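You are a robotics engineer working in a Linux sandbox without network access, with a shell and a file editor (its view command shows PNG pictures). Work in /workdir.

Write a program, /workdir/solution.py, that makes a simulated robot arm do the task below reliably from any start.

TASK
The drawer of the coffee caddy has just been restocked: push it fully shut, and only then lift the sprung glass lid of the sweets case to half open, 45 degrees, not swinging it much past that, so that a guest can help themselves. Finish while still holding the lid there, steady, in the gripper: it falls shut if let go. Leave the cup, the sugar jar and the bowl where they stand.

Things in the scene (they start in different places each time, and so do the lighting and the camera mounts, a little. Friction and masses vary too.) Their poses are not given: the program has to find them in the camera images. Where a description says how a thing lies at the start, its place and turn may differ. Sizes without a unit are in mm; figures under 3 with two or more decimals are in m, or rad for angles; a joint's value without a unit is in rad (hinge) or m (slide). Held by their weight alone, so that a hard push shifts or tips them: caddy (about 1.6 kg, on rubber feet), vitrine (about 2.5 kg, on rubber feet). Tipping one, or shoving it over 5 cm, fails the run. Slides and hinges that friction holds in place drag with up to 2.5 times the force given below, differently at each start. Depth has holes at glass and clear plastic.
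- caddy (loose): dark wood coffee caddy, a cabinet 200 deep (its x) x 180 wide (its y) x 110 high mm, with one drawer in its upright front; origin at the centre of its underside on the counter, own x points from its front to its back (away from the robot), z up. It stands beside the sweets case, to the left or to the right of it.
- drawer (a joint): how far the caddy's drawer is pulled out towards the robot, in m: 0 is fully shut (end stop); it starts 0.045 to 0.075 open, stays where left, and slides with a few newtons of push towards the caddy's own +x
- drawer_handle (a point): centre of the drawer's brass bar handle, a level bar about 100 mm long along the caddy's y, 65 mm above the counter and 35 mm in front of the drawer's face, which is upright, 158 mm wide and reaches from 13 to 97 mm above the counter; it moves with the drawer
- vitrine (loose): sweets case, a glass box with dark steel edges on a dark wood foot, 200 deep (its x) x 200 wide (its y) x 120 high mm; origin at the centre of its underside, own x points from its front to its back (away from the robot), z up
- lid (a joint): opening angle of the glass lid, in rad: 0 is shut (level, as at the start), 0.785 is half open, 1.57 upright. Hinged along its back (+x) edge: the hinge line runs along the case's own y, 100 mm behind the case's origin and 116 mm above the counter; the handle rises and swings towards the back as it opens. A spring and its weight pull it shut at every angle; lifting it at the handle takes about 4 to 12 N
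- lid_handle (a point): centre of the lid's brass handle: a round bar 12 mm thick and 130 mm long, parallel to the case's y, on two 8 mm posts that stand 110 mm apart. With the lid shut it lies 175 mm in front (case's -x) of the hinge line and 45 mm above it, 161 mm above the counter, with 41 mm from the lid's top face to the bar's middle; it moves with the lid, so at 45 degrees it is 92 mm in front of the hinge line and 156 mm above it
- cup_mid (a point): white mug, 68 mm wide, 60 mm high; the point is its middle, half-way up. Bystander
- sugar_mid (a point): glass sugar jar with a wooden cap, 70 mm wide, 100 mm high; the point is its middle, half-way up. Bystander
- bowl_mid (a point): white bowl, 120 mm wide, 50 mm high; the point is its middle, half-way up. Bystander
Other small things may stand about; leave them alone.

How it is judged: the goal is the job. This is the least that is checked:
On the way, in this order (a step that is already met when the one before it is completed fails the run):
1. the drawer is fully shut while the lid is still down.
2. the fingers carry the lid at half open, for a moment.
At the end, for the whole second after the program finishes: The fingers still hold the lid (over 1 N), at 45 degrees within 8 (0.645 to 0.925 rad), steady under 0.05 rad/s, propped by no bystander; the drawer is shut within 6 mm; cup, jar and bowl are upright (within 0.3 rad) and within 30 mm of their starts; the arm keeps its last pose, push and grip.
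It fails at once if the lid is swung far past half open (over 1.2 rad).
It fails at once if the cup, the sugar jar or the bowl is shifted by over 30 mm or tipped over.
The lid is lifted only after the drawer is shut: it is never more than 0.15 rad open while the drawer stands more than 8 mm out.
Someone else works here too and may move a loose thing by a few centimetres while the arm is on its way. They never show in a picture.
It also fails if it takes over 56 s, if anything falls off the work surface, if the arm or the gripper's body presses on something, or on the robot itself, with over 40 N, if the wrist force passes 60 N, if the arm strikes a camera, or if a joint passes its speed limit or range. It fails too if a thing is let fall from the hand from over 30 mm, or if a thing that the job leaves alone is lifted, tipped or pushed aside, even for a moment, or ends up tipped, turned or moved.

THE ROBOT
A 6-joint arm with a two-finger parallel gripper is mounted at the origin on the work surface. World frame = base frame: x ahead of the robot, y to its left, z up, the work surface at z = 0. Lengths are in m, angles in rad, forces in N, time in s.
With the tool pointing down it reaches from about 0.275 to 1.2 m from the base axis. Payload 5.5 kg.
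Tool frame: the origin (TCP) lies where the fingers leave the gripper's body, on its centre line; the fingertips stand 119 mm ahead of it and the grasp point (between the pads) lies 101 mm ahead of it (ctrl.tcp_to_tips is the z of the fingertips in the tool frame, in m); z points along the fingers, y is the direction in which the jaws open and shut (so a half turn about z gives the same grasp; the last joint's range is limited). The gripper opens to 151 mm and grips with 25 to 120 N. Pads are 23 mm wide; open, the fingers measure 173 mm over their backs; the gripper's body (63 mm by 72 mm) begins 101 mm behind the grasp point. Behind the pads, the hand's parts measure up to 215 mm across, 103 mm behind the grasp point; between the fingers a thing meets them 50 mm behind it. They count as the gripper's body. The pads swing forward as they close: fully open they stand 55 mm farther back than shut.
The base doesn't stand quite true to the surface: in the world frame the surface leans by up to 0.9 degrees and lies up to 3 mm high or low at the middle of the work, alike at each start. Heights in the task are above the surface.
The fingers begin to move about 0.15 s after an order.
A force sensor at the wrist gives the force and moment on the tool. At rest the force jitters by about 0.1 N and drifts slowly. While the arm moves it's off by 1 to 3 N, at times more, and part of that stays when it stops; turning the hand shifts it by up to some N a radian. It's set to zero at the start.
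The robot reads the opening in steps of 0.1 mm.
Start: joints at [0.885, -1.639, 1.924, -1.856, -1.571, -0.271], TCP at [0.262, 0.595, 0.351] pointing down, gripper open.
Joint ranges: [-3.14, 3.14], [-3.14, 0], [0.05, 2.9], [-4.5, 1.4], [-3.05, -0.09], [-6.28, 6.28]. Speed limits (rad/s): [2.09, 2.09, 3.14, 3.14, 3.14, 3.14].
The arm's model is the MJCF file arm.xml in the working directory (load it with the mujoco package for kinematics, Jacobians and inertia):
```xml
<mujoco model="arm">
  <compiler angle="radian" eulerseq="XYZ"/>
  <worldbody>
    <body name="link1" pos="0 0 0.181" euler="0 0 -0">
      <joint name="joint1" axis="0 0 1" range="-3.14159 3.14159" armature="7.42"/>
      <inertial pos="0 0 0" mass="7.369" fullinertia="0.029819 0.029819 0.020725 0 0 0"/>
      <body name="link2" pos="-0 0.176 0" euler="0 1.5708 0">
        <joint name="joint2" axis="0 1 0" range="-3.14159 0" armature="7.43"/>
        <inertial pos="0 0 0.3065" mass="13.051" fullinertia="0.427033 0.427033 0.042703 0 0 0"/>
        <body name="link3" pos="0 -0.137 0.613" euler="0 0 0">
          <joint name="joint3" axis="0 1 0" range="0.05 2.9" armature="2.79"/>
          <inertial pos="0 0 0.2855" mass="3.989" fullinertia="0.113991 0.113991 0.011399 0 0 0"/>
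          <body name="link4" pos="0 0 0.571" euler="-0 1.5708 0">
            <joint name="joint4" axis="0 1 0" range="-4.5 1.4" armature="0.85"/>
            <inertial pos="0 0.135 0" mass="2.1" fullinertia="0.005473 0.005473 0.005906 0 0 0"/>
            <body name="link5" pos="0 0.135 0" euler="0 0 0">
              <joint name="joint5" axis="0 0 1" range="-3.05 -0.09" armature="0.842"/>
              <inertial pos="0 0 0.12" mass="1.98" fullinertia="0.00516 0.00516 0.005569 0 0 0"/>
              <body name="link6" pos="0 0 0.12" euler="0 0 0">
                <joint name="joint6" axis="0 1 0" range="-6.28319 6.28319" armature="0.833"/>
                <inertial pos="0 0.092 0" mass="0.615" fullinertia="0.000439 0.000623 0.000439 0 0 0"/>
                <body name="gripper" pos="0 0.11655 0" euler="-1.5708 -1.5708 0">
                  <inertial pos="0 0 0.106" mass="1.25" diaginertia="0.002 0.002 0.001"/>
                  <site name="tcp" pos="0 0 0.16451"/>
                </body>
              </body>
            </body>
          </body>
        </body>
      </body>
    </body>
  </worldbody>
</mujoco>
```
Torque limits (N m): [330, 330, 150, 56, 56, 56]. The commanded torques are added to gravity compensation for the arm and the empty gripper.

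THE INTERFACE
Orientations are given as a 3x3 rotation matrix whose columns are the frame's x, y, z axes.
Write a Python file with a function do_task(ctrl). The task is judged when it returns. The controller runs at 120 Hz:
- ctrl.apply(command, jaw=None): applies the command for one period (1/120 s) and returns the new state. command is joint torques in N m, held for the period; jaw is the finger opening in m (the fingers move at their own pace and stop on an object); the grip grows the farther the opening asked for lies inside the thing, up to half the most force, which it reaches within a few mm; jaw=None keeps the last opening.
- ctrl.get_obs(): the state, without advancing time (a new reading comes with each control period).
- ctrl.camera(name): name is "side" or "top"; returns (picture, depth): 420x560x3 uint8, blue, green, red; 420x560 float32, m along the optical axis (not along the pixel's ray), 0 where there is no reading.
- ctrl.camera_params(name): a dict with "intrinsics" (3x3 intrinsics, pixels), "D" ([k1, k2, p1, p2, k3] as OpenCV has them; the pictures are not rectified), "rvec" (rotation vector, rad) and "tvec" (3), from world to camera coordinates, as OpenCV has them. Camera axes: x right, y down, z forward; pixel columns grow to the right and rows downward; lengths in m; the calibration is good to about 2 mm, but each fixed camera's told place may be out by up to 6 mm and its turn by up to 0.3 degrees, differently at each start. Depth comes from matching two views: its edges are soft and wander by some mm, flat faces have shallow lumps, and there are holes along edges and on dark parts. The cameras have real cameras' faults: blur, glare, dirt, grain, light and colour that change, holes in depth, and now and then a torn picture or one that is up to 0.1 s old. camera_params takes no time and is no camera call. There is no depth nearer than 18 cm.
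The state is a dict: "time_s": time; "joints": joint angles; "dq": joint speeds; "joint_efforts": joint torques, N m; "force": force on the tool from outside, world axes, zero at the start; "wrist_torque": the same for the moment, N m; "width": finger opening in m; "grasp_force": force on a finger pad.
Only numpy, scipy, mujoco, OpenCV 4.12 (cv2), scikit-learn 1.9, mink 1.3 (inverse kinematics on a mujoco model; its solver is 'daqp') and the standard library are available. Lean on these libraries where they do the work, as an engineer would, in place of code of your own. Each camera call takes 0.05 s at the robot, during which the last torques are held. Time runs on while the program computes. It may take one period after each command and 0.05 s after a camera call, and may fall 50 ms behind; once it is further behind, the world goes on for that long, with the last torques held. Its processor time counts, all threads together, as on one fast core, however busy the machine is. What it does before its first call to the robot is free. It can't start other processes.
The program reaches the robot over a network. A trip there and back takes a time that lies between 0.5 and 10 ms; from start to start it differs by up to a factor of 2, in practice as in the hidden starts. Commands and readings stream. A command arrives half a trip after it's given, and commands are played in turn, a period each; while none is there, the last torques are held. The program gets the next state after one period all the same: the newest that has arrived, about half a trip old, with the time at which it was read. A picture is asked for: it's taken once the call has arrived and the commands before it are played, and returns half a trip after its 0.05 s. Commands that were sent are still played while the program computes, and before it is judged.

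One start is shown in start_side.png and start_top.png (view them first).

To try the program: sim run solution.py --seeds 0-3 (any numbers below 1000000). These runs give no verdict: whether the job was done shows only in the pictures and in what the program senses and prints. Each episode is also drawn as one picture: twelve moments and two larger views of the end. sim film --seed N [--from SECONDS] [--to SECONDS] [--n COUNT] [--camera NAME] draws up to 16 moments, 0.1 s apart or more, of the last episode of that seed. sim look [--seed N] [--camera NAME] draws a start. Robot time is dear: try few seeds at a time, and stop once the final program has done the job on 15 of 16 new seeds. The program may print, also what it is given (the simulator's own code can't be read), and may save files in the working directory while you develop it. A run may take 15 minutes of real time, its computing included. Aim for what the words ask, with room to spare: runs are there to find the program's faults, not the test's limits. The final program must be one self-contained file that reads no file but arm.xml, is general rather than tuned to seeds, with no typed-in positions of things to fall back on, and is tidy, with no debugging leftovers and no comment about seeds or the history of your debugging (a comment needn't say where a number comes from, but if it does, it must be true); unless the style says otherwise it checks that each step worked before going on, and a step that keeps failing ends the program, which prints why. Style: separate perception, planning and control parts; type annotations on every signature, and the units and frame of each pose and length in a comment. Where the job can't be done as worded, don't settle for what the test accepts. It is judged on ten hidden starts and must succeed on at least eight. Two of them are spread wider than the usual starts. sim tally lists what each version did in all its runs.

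View /workdir/start_side.png

View /workdir/start_top.png

```bash
cd /workdir; ls -la; cat arm.xml; sim --help; nproc; python -V
```

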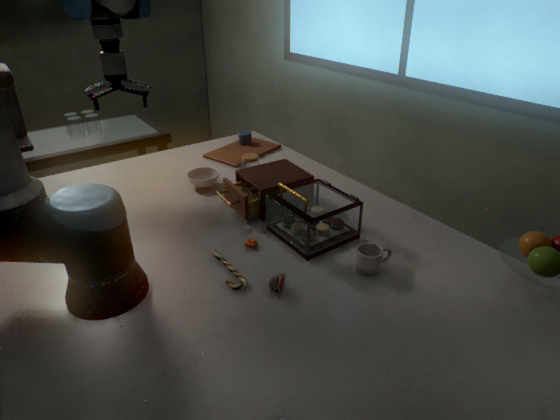

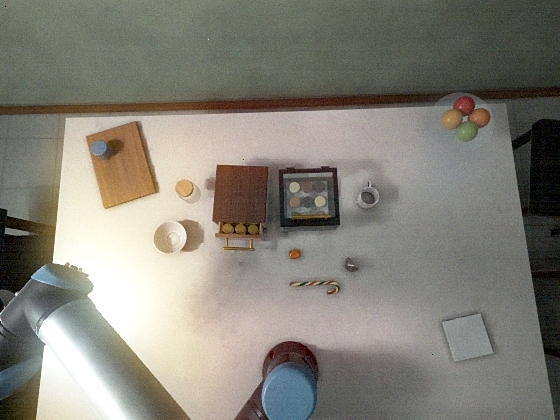

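```text
total 716
drwxr-xr-x  3 agent agent   4096 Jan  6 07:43 .
drwxr-xr-x 23 root  root    4096 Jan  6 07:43 ..
-rw-r--r--  1 agent agent   1917 Jan  1  1970 arm.xml
drwxr-xr-x  2 agent agent   4096 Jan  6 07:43 pics
-rw-r--r--  1 agent agent 293304 Jan  1  1970 start_side.png
-rw-r--r--  1 agent agent 418888 Jan  1  1970 start_top.png
<mujoco model="arm">
  <compiler angle="radian" eulerseq="XYZ"/>
  <worldbody>
    <body name="link1" pos="0 0 0.181" euler="0 0 -0">
      <joint name="joint1" axis="0 0 1" range="-3.14159 3.14159" armature="7.42"/>
      <inertial pos="0 0 0" mass="7.369" fullinertia="0.029819 0.029819 0.020725 0 0 0"/>
      <body name="link2" pos="-0 0.176 0" euler="0 1.5708 0">
        <joint name="joint2" axis="0 1 0" range="-3.14159 0" armature="7.43"/>
        <inertial pos="0 0 0.3065" mass="13.051" fullinertia="0.427033 0.427033 0.042703 0 0 0"/>
        <body name="link3" pos="0 -0.137 0.613" euler="0 0 0">
          <joint name="joint3" axis="0 1 0" range="0.05 2.9" armature="2.79"/>
          <inertial pos="0 0 0.2855" mass="3.989" fullinertia="0.113991 0.113991 0.011399 0 0 0"/>
          <body name="link4" pos="0 0 0.571" euler="-0 1.5708 0">
            <joint name="joint4" axis="0 1 0" range="-4.5 1.4" armature="0.85"/>
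            <inertial pos="0 0.135 0" mass="2.1" fullinertia="0.005473 0.005473 0.005906 0 0 0"/>
            <body name="link5" pos="0 0.135 0" euler="0 0 0">
              <joint name="joint5" axis="0 0 1" range="-3.05 -0.09" armature="0.842"/>
              <inertial pos="0 0 0.12" mass="1.98" fullinertia="0.00516 0.00516 0.005569 0 0 0"/>
              <body name="link6" pos="0 0 0.12" euler="0 0 0">
                <joint name="joint6" axis="0 1 0" range="-6.28319 6.28319" armature="0.833"/>
                <inertial pos="0 0.092 0" mass="0.615" fullinertia="0.000439 0.000623 0.000439 0 0 0"/>
                <body name="gripper" pos="0 0.11655 0" euler="-1.5708 -1.5708 0">
                  <inertial pos="0 0 0.106" mass="1.25" diaginertia="0.002 0.002 0.001"/>
                  <site name="tcp" pos="0 0 0.16451"/>
                </body>
              </body>
            </body>
          </body>
        </body>
      </body>
    </body>
  </worldbody>
</mujoco>usage: sim [-h] {run,look,film,tally} ...

positional arguments:
  {run,look,film,tally}

options:
  -h, --help            show this help message and exit
4
Python 3.13.15
```

```bash
cd /workdir; sim run --help; sim look --help; sim film --help; sim tally; sim look --seed 1; ls pics
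```

```text
usage: sim run [-h] [--seeds SEEDS] [--film] program

positional arguments:
  program

options:
  -h, --help     show this help message and exit
  --seeds SEEDS
  --film
usage: sim look [-h] [--seed SEED] [--camera CAMERA]

options:
  -h, --help       show this help message and exit
  --seed SEED
  --camera CAMERA
usage: sim film [-h] [--seed SEED] [--from START] [--to STOP] [--n N]
                [--camera CAMERA]

options:
  -h, --help       show this help message and exit
  --seed SEED
  --from START
  --to STOP
  --n N
  --camera CAMERA
no runs yet
picture: /workdir/pics/look_1.png
look_1.png
```

```bash
cd /workdir; mkdir -p data; cat > cap.py <<'E'
import numpy as np, pickle, time, os, glob
def do_task(ctrl):
    o=ctrl.get_obs(); print(o, ctrl.tcp_to_tips, [a for a in dir(ctrl) if a[0]!='_'])
    d={'obs':o}
    for c in ('top','side'):
        d[c]=[ctrl.camera(c) for _ in range(4)]
        d[c+'_p']=ctrl.camera_params(c)
    print(d['top_p'],d['side_p'], ctrl.get_obs())
    n=len(glob.glob('/workdir/data/cap_*.pkl'))
    pickle.dump(d,open(f'/workdir/data/cap_{n}.pkl','wb'))
E
sim run cap.py --seeds 0-0; ls data
```

View /workdir/pics/look_1.png

```text
seed 0: ran (1.73 s)
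  peaks (forces smoothed over 0.04 s; joint_speed as a share of its limit): {'wrist_N': 0.5, 'joint_speed': 0.0}
  printed:
    {'time_s': 0.0, 'joints': array([ 0.88497449, -1.6383364 ,  1.92519644, -1.85598477, -1.57079917,
           -0.27106094]), 'dq': array([ 8.81770240e-04, -5.12101046e-04, -1.78867759e-03, -7.41185493e-04,
           -1.47401393e-03, -5.74440662e-05]), 'joint_efforts': array([ 2.81612037e-01, -4.12254795e+01, -4.69839691e+01, -4.55819267e+00,
           -2.52152879e-02,  2.73690801e-02]), 'force': array([0., 0., 0.]), 'wrist_torque': array([-5.34848325e-05, -7.52548680e-04,  4.55224523e-04]), 'grasp_force': 0.0, 'width': 0.150855} 0.1187 ['Unreachable', 'apply', 'camera', 'camera_params', 'get_obs', 'tcp_to_tips']
    {'intrinsics': array([[347.6375,   0.    , 282.3   ],
           [  0.    , 347.6375, 216.2375],
           [  0.    ,   0.    ,   1.    ]]), 'D': array([0.0292, 0.    , 0.    , 0.    , 0.    ]), 'rvec': array([ 2.11231917, -2.1295641 ,  0.18708243]), 'tvec': array([-0.0105943 ,  0.52848279,  1.17226061])} {'intrinsics': array([[428.39125,   0.     , 276.79625],
           [  0.     , 428.39125, 189.97875],
           [  0.     ,   0.     ,   1.     ]]), 'D': array([0., 0., 0., 0., 0.]), 'rvec': array([ 1.94134734, -0.6041118 ,  0.39047878]), 'tvec': array([-0.43515506,  0.21984935,  1.02798788])} {'time_s': 0.4333, 'joints': array([ 0.88496062, -1.63830183,  1.92513114, -1.85596832, -1.57080054,
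           -0.27098533]), 'dq': array([-1.13069316e-04, -8.23406533e-05, -6.95173774e-04,  7.98134850e-04,
            6.04301750e-04,  1.22647902e-03]), 'joint_efforts': array([ 2.34874626e-01, -4.14019389e+01, -4.69626706e+01, -4.39238772e+00,
            1.79976552e-01, -3.88892890e-02]), 'force': array([-0.06619234,  0.00063002, -0.02171337]), 'wrist_torque': array([ 0.00236184, -0.00848257,  0.0028059 ]), 'grasp_force': 0.0, 'width': 0.150855}
1 run
cap_0.pkl
```

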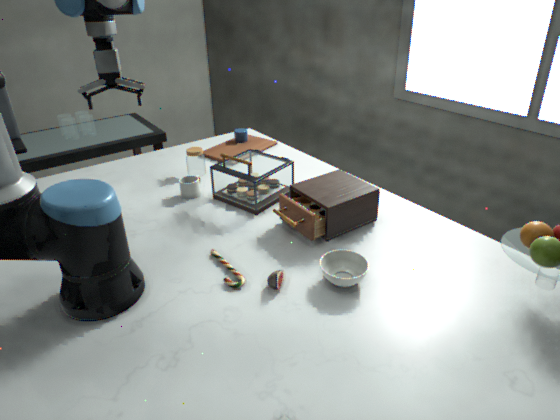

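```bash
cd /workdir; sed -i '/print/d' cap.py; sed -i 's/^def do_task(ctrl):/def do_task(ctrl):\n    o=ctrl.get_obs()/' cap.py; sed -i "s/n=len(glob.*/n=str(time.time_ns())/" cap.py; mv data/cap_0.pkl data/s0.pkl; for s in 1 2 3 4 5 6 7 8 9 10 11; do sim run cap.py --seeds $s-$s | head -1; mv data/cap_*.pkl data/s$s.pkl; done
cat > v.py <<'E'
import pickle,cv2,numpy as np
for c in('top','side'):
  ims=[]
  for s in range(12):
    d=pickle.load(open(f'data/s{s}.pkl','rb'))
    im=d[c][0][0]
    im=im[110:320,130:430] if c=='top' else im[110:320,140:440]
    ims.append(cv2.resize(im,None,fx=1.7,fy=1.7,interpolation=cv2.INTER_CUBIC))
    p=d[c+'_p'];R=cv2.Rodrigues(p['rvec'])[0];print(c,s,-R.T@p['tvec'],p['intrinsics'][0,0],p['D'][0])
  cv2.imwrite(f'pics/m_{c}.png',np.vstack([np.hstack(ims[i:i+3]) for i in range(0,12,3)]))
E
python v.py
```

View /workdir/pics/m_top.png

View /workdir/pics/m_side.png

```text
seed 1: ran (1.72 s)
seed 2: ran (1.73 s)
seed 3: ran (1.72 s)
seed 4: ran (1.72 s)
seed 5: ran (1.73 s)
seed 6: ran (1.72 s)
seed 7: ran (1.72 s)
seed 8: ran (1.74 s)
seed 9: ran (1.72 s)
seed 10: ran (1.74 s)
seed 11: ran (1.73 s)
top 0 [ 0.30447719 -0.02426098  1.24912221] 347.6375 0.0292
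top 1 [ 0.28688596 -0.01391664  1.27022389] 347.6375 0.0292
top 2 [0.29829343 0.00297995 1.27576268] 347.6375 0.0292
top 3 [ 0.31131973 -0.01382746  1.27654378] 347.6375 0.0292
top 4 [ 0.28792861 -0.02705549  1.27347495] 347.6375 0.0292
top 5 [ 0.29687504 -0.0019777   1.26145464] 347.6375 0.0292
top 6 [ 0.32403227 -0.02800065  1.26369175] 347.6375 0.0292
top 7 [ 0.28374708 -0.02317007  1.2541262 ] 347.6375 0.0292
top 8 [ 0.31885506 -0.00540929  1.26632048] 347.6375 0.0292
top 9 [ 0.29723285 -0.01466323  1.27494993] 347.6375 0.0292
top 10 [ 0.32365104 -0.02374567  1.28055056] 347.6375 0.0292
top 11 [ 0.29380503 -0.02217325  1.28071775] 347.6375 0.0292
side 0 [-0.12217184 -0.93300209  0.63955757] 428.39124999999996 0.0
side 1 [-0.12266374 -0.9188301   0.65412831] 428.39124999999996 0.0
side 2 [-0.12647829 -0.91513452  0.675911  ] 428.39124999999996 0.0
side 3 [-0.14262857 -0.90915623  0.64042863] 428.39124999999996 0.0
side 4 [-0.10708885 -0.9461294   0.6684395 ] 428.39124999999996 0.0
side 5 [-0.13966041 -0.92219947  0.65946857] 428.39124999999996 0.0
side 6 [-0.12207345 -0.93258361  0.65282488] 428.39124999999996 0.0
side 7 [-0.14069507 -0.93748205  0.65987124] 428.39124999999996 0.0
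side 8 [-0.10773219 -0.93176813  0.67823537] 428.39124999999996 0.0
side 9 [-0.10915055 -0.91671783  0.66245799] 428.39124999999996 0.0
side 10 [-0.10526477 -0.91457737  0.678828  ] 428.39124999999996 0.0
side 11 [-0.11559831 -0.93554563  0.68211231] 428.39124999999996 0.0
```

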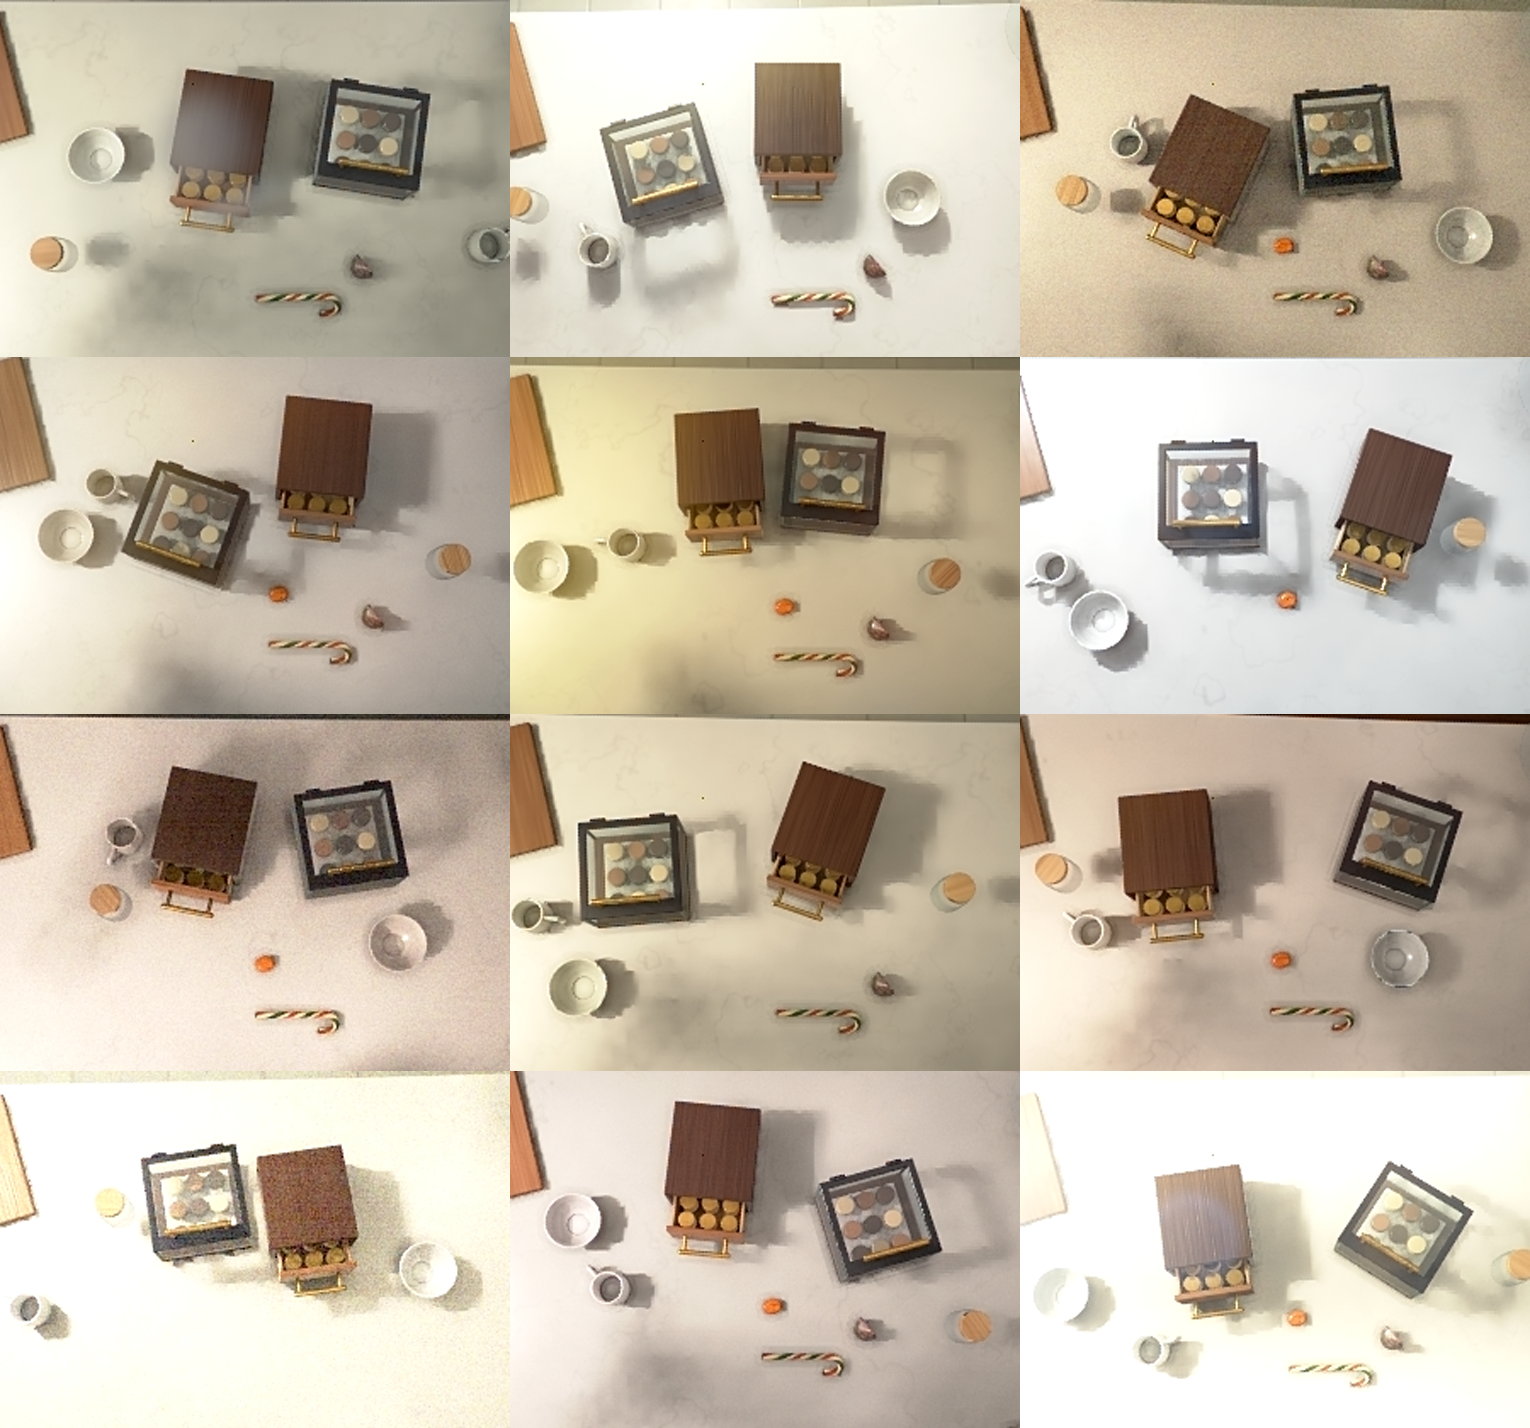

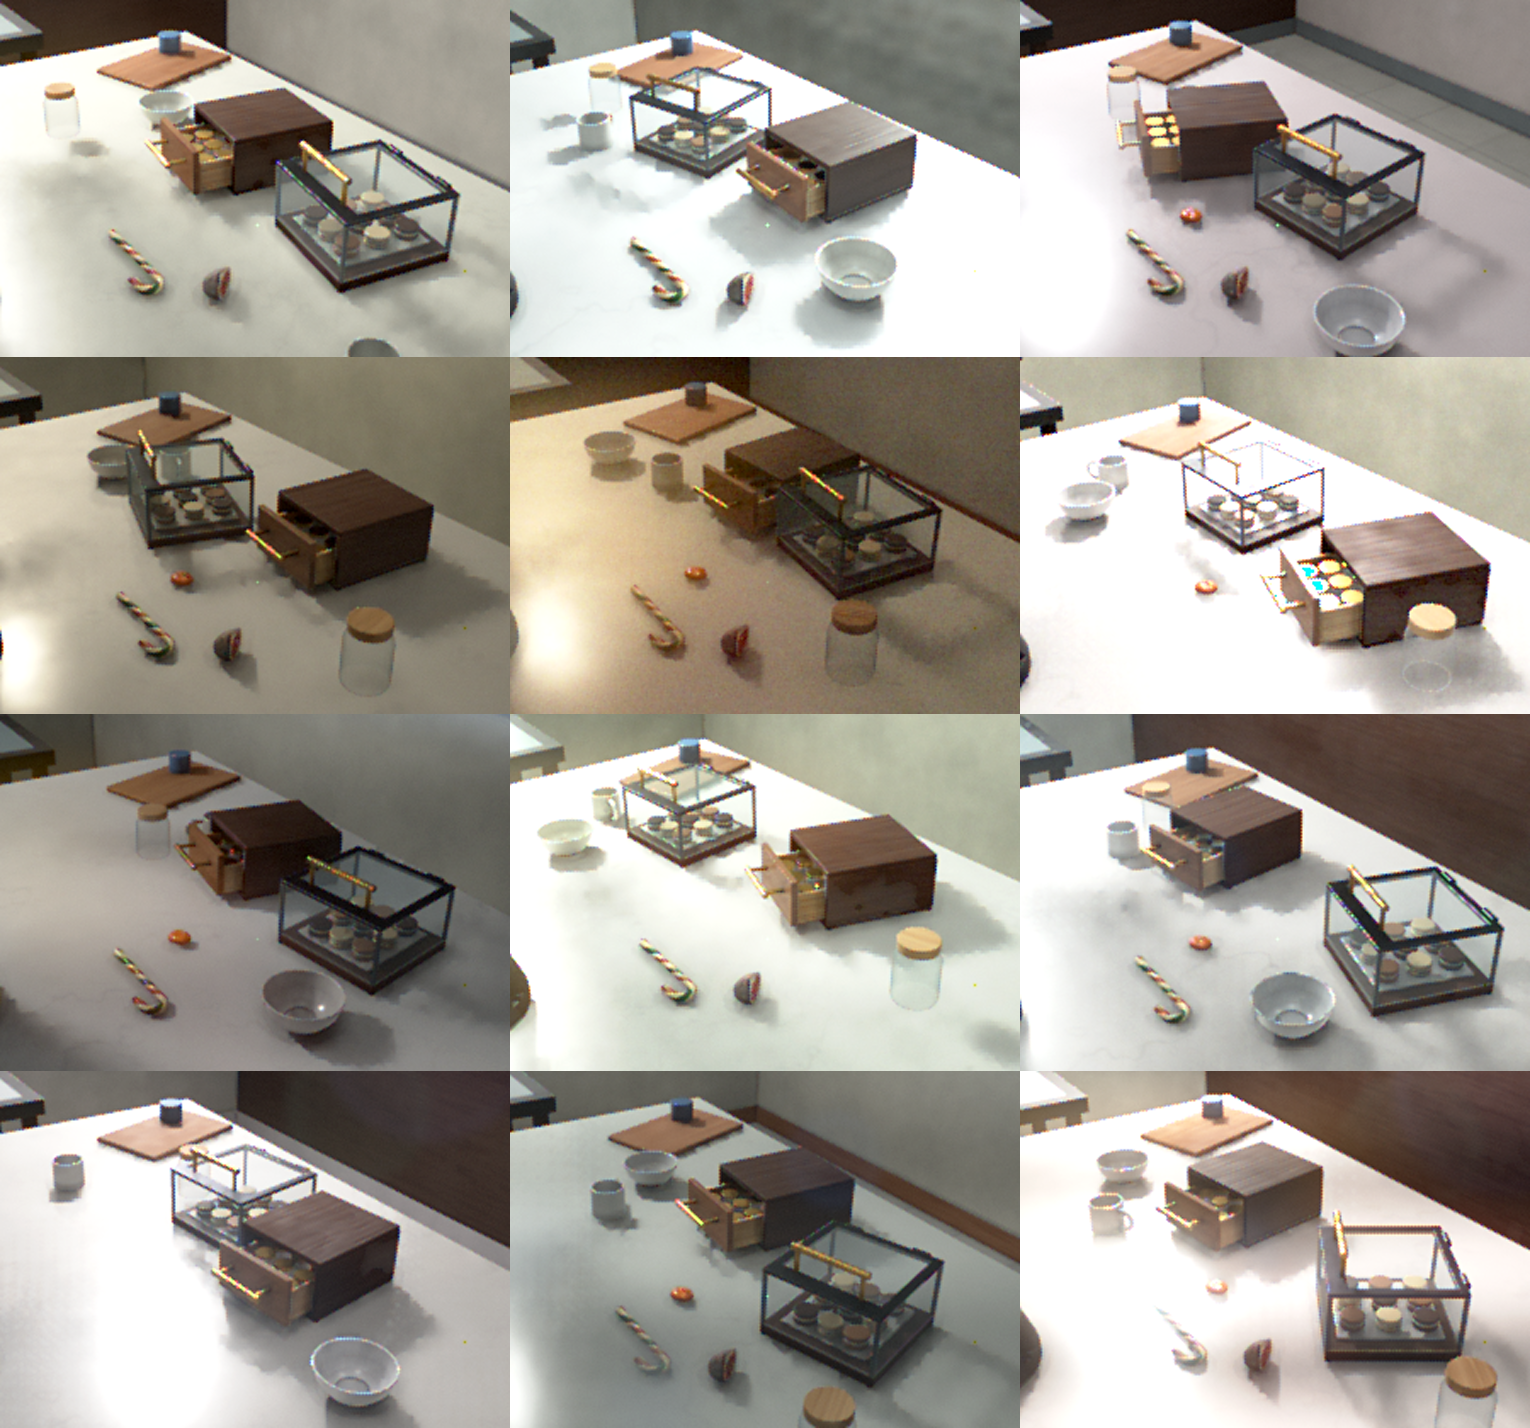

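```bash
cd /workdir; cat > v2.py <<'E'
import pickle,cv2,numpy as np
def pts(p,dep):
    v,u=np.mgrid[:420,:560]
    n=cv2.undistortPoints(np.stack([u,v],-1).reshape(-1,1,2).astype(float),p['intrinsics'],p['D']).reshape(420,560,2)
    R=cv2.Rodrigues(p['rvec'])[0]
    return (np.dstack([n,np.ones((420,560))])*dep[...,None]-p['tvec'])@R
for c in('top','side'):
  ims=[]
  for s in range(12):
    d=pickle.load(open(f'data/s{s}.pkl','rb'))
    dep=d[c][0][1]; P=pts(d[c+'_p'],dep)
    im=cv2.applyColorMap(np.clip((P[...,2]+.02)/.2*255,0,255).astype('u1'),cv2.COLORMAP_TURBO); im[dep==0]=0
    im=im[110:320,130:430]
    ims.append(cv2.resize(im,None,fx=1.7,fy=1.7,interpolation=cv2.INTER_NEAREST))
    m=(dep>0)&(abs(P[...,2])<.025)&(P[...,0]>.2)&(P[...,0]<.9)&(abs(P[...,1])<.5)
    Q=P[m]
    for i in range(4):
        A=np.c_[Q[:,0]-.6,Q[:,1],np.ones(len(Q))];w=np.linalg.lstsq(A,Q[:,2])[0];r=Q[:,2]-A@w;Q=Q[abs(r)<2.5*r.std()]
    print(c,s,w.round(4),r.std().round(4))
  cv2.imwrite(f'pics/d_{c}.png',np.vstack([np.hstack(ims[i:i+3]) for i in range(0,12,3)]))
E
python v2.py
```

View /workdir/pics/d_top.png

```text
top 0 [ 0.0035  0.0128 -0.0028] 0.0035
top 1 [ 0.0021  0.0159 -0.0048] 0.0036
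top 2 [0.0066 0.0111 0.0035] 0.0036
top 3 [0.0043 0.0081 0.0013] 0.0036
top 4 [ 0.0024  0.0109 -0.0086] 0.0036
top 5 [ 0.0049  0.012  -0.0056] 0.0036
top 6 [0.0044 0.0063 0.002 ] 0.0035
top 7 [ 0.0074  0.0098 -0.0049] 0.0035
top 8 [0.0037 0.0116 0.0011] 0.0036
top 9 [ 0.0049  0.01   -0.0071] 0.0037
top 10 [ 0.0024  0.0149 -0.0086] 0.0037
top 11 [0.001  0.0107 0.001 ] 0.0037
side 0 [-0.0013  0.0125 -0.0043] 0.0022
side 1 [ 0.0024  0.0098 -0.0087] 0.0024
side 2 [ 0.008   0.0118 -0.0001] 0.0021
side 3 [ 0.0049  0.0054 -0.009 ] 0.0021
side 4 [ 0.0025  0.0134 -0.0032] 0.0022
side 5 [0.0055 0.0139 0.0018] 0.0023
side 6 [ 0.0077  0.0104 -0.0023] 0.0022
side 7 [ 0.0045  0.0115 -0.0021] 0.0022
side 8 [ 0.002   0.0088 -0.0041] 0.0023
side 9 [ 0.0009  0.0162 -0.0048] 0.0021
side 10 [0.0022 0.0155 0.0002] 0.0022
side 11 [ 0.0032  0.0127 -0.0009] 0.0023
```

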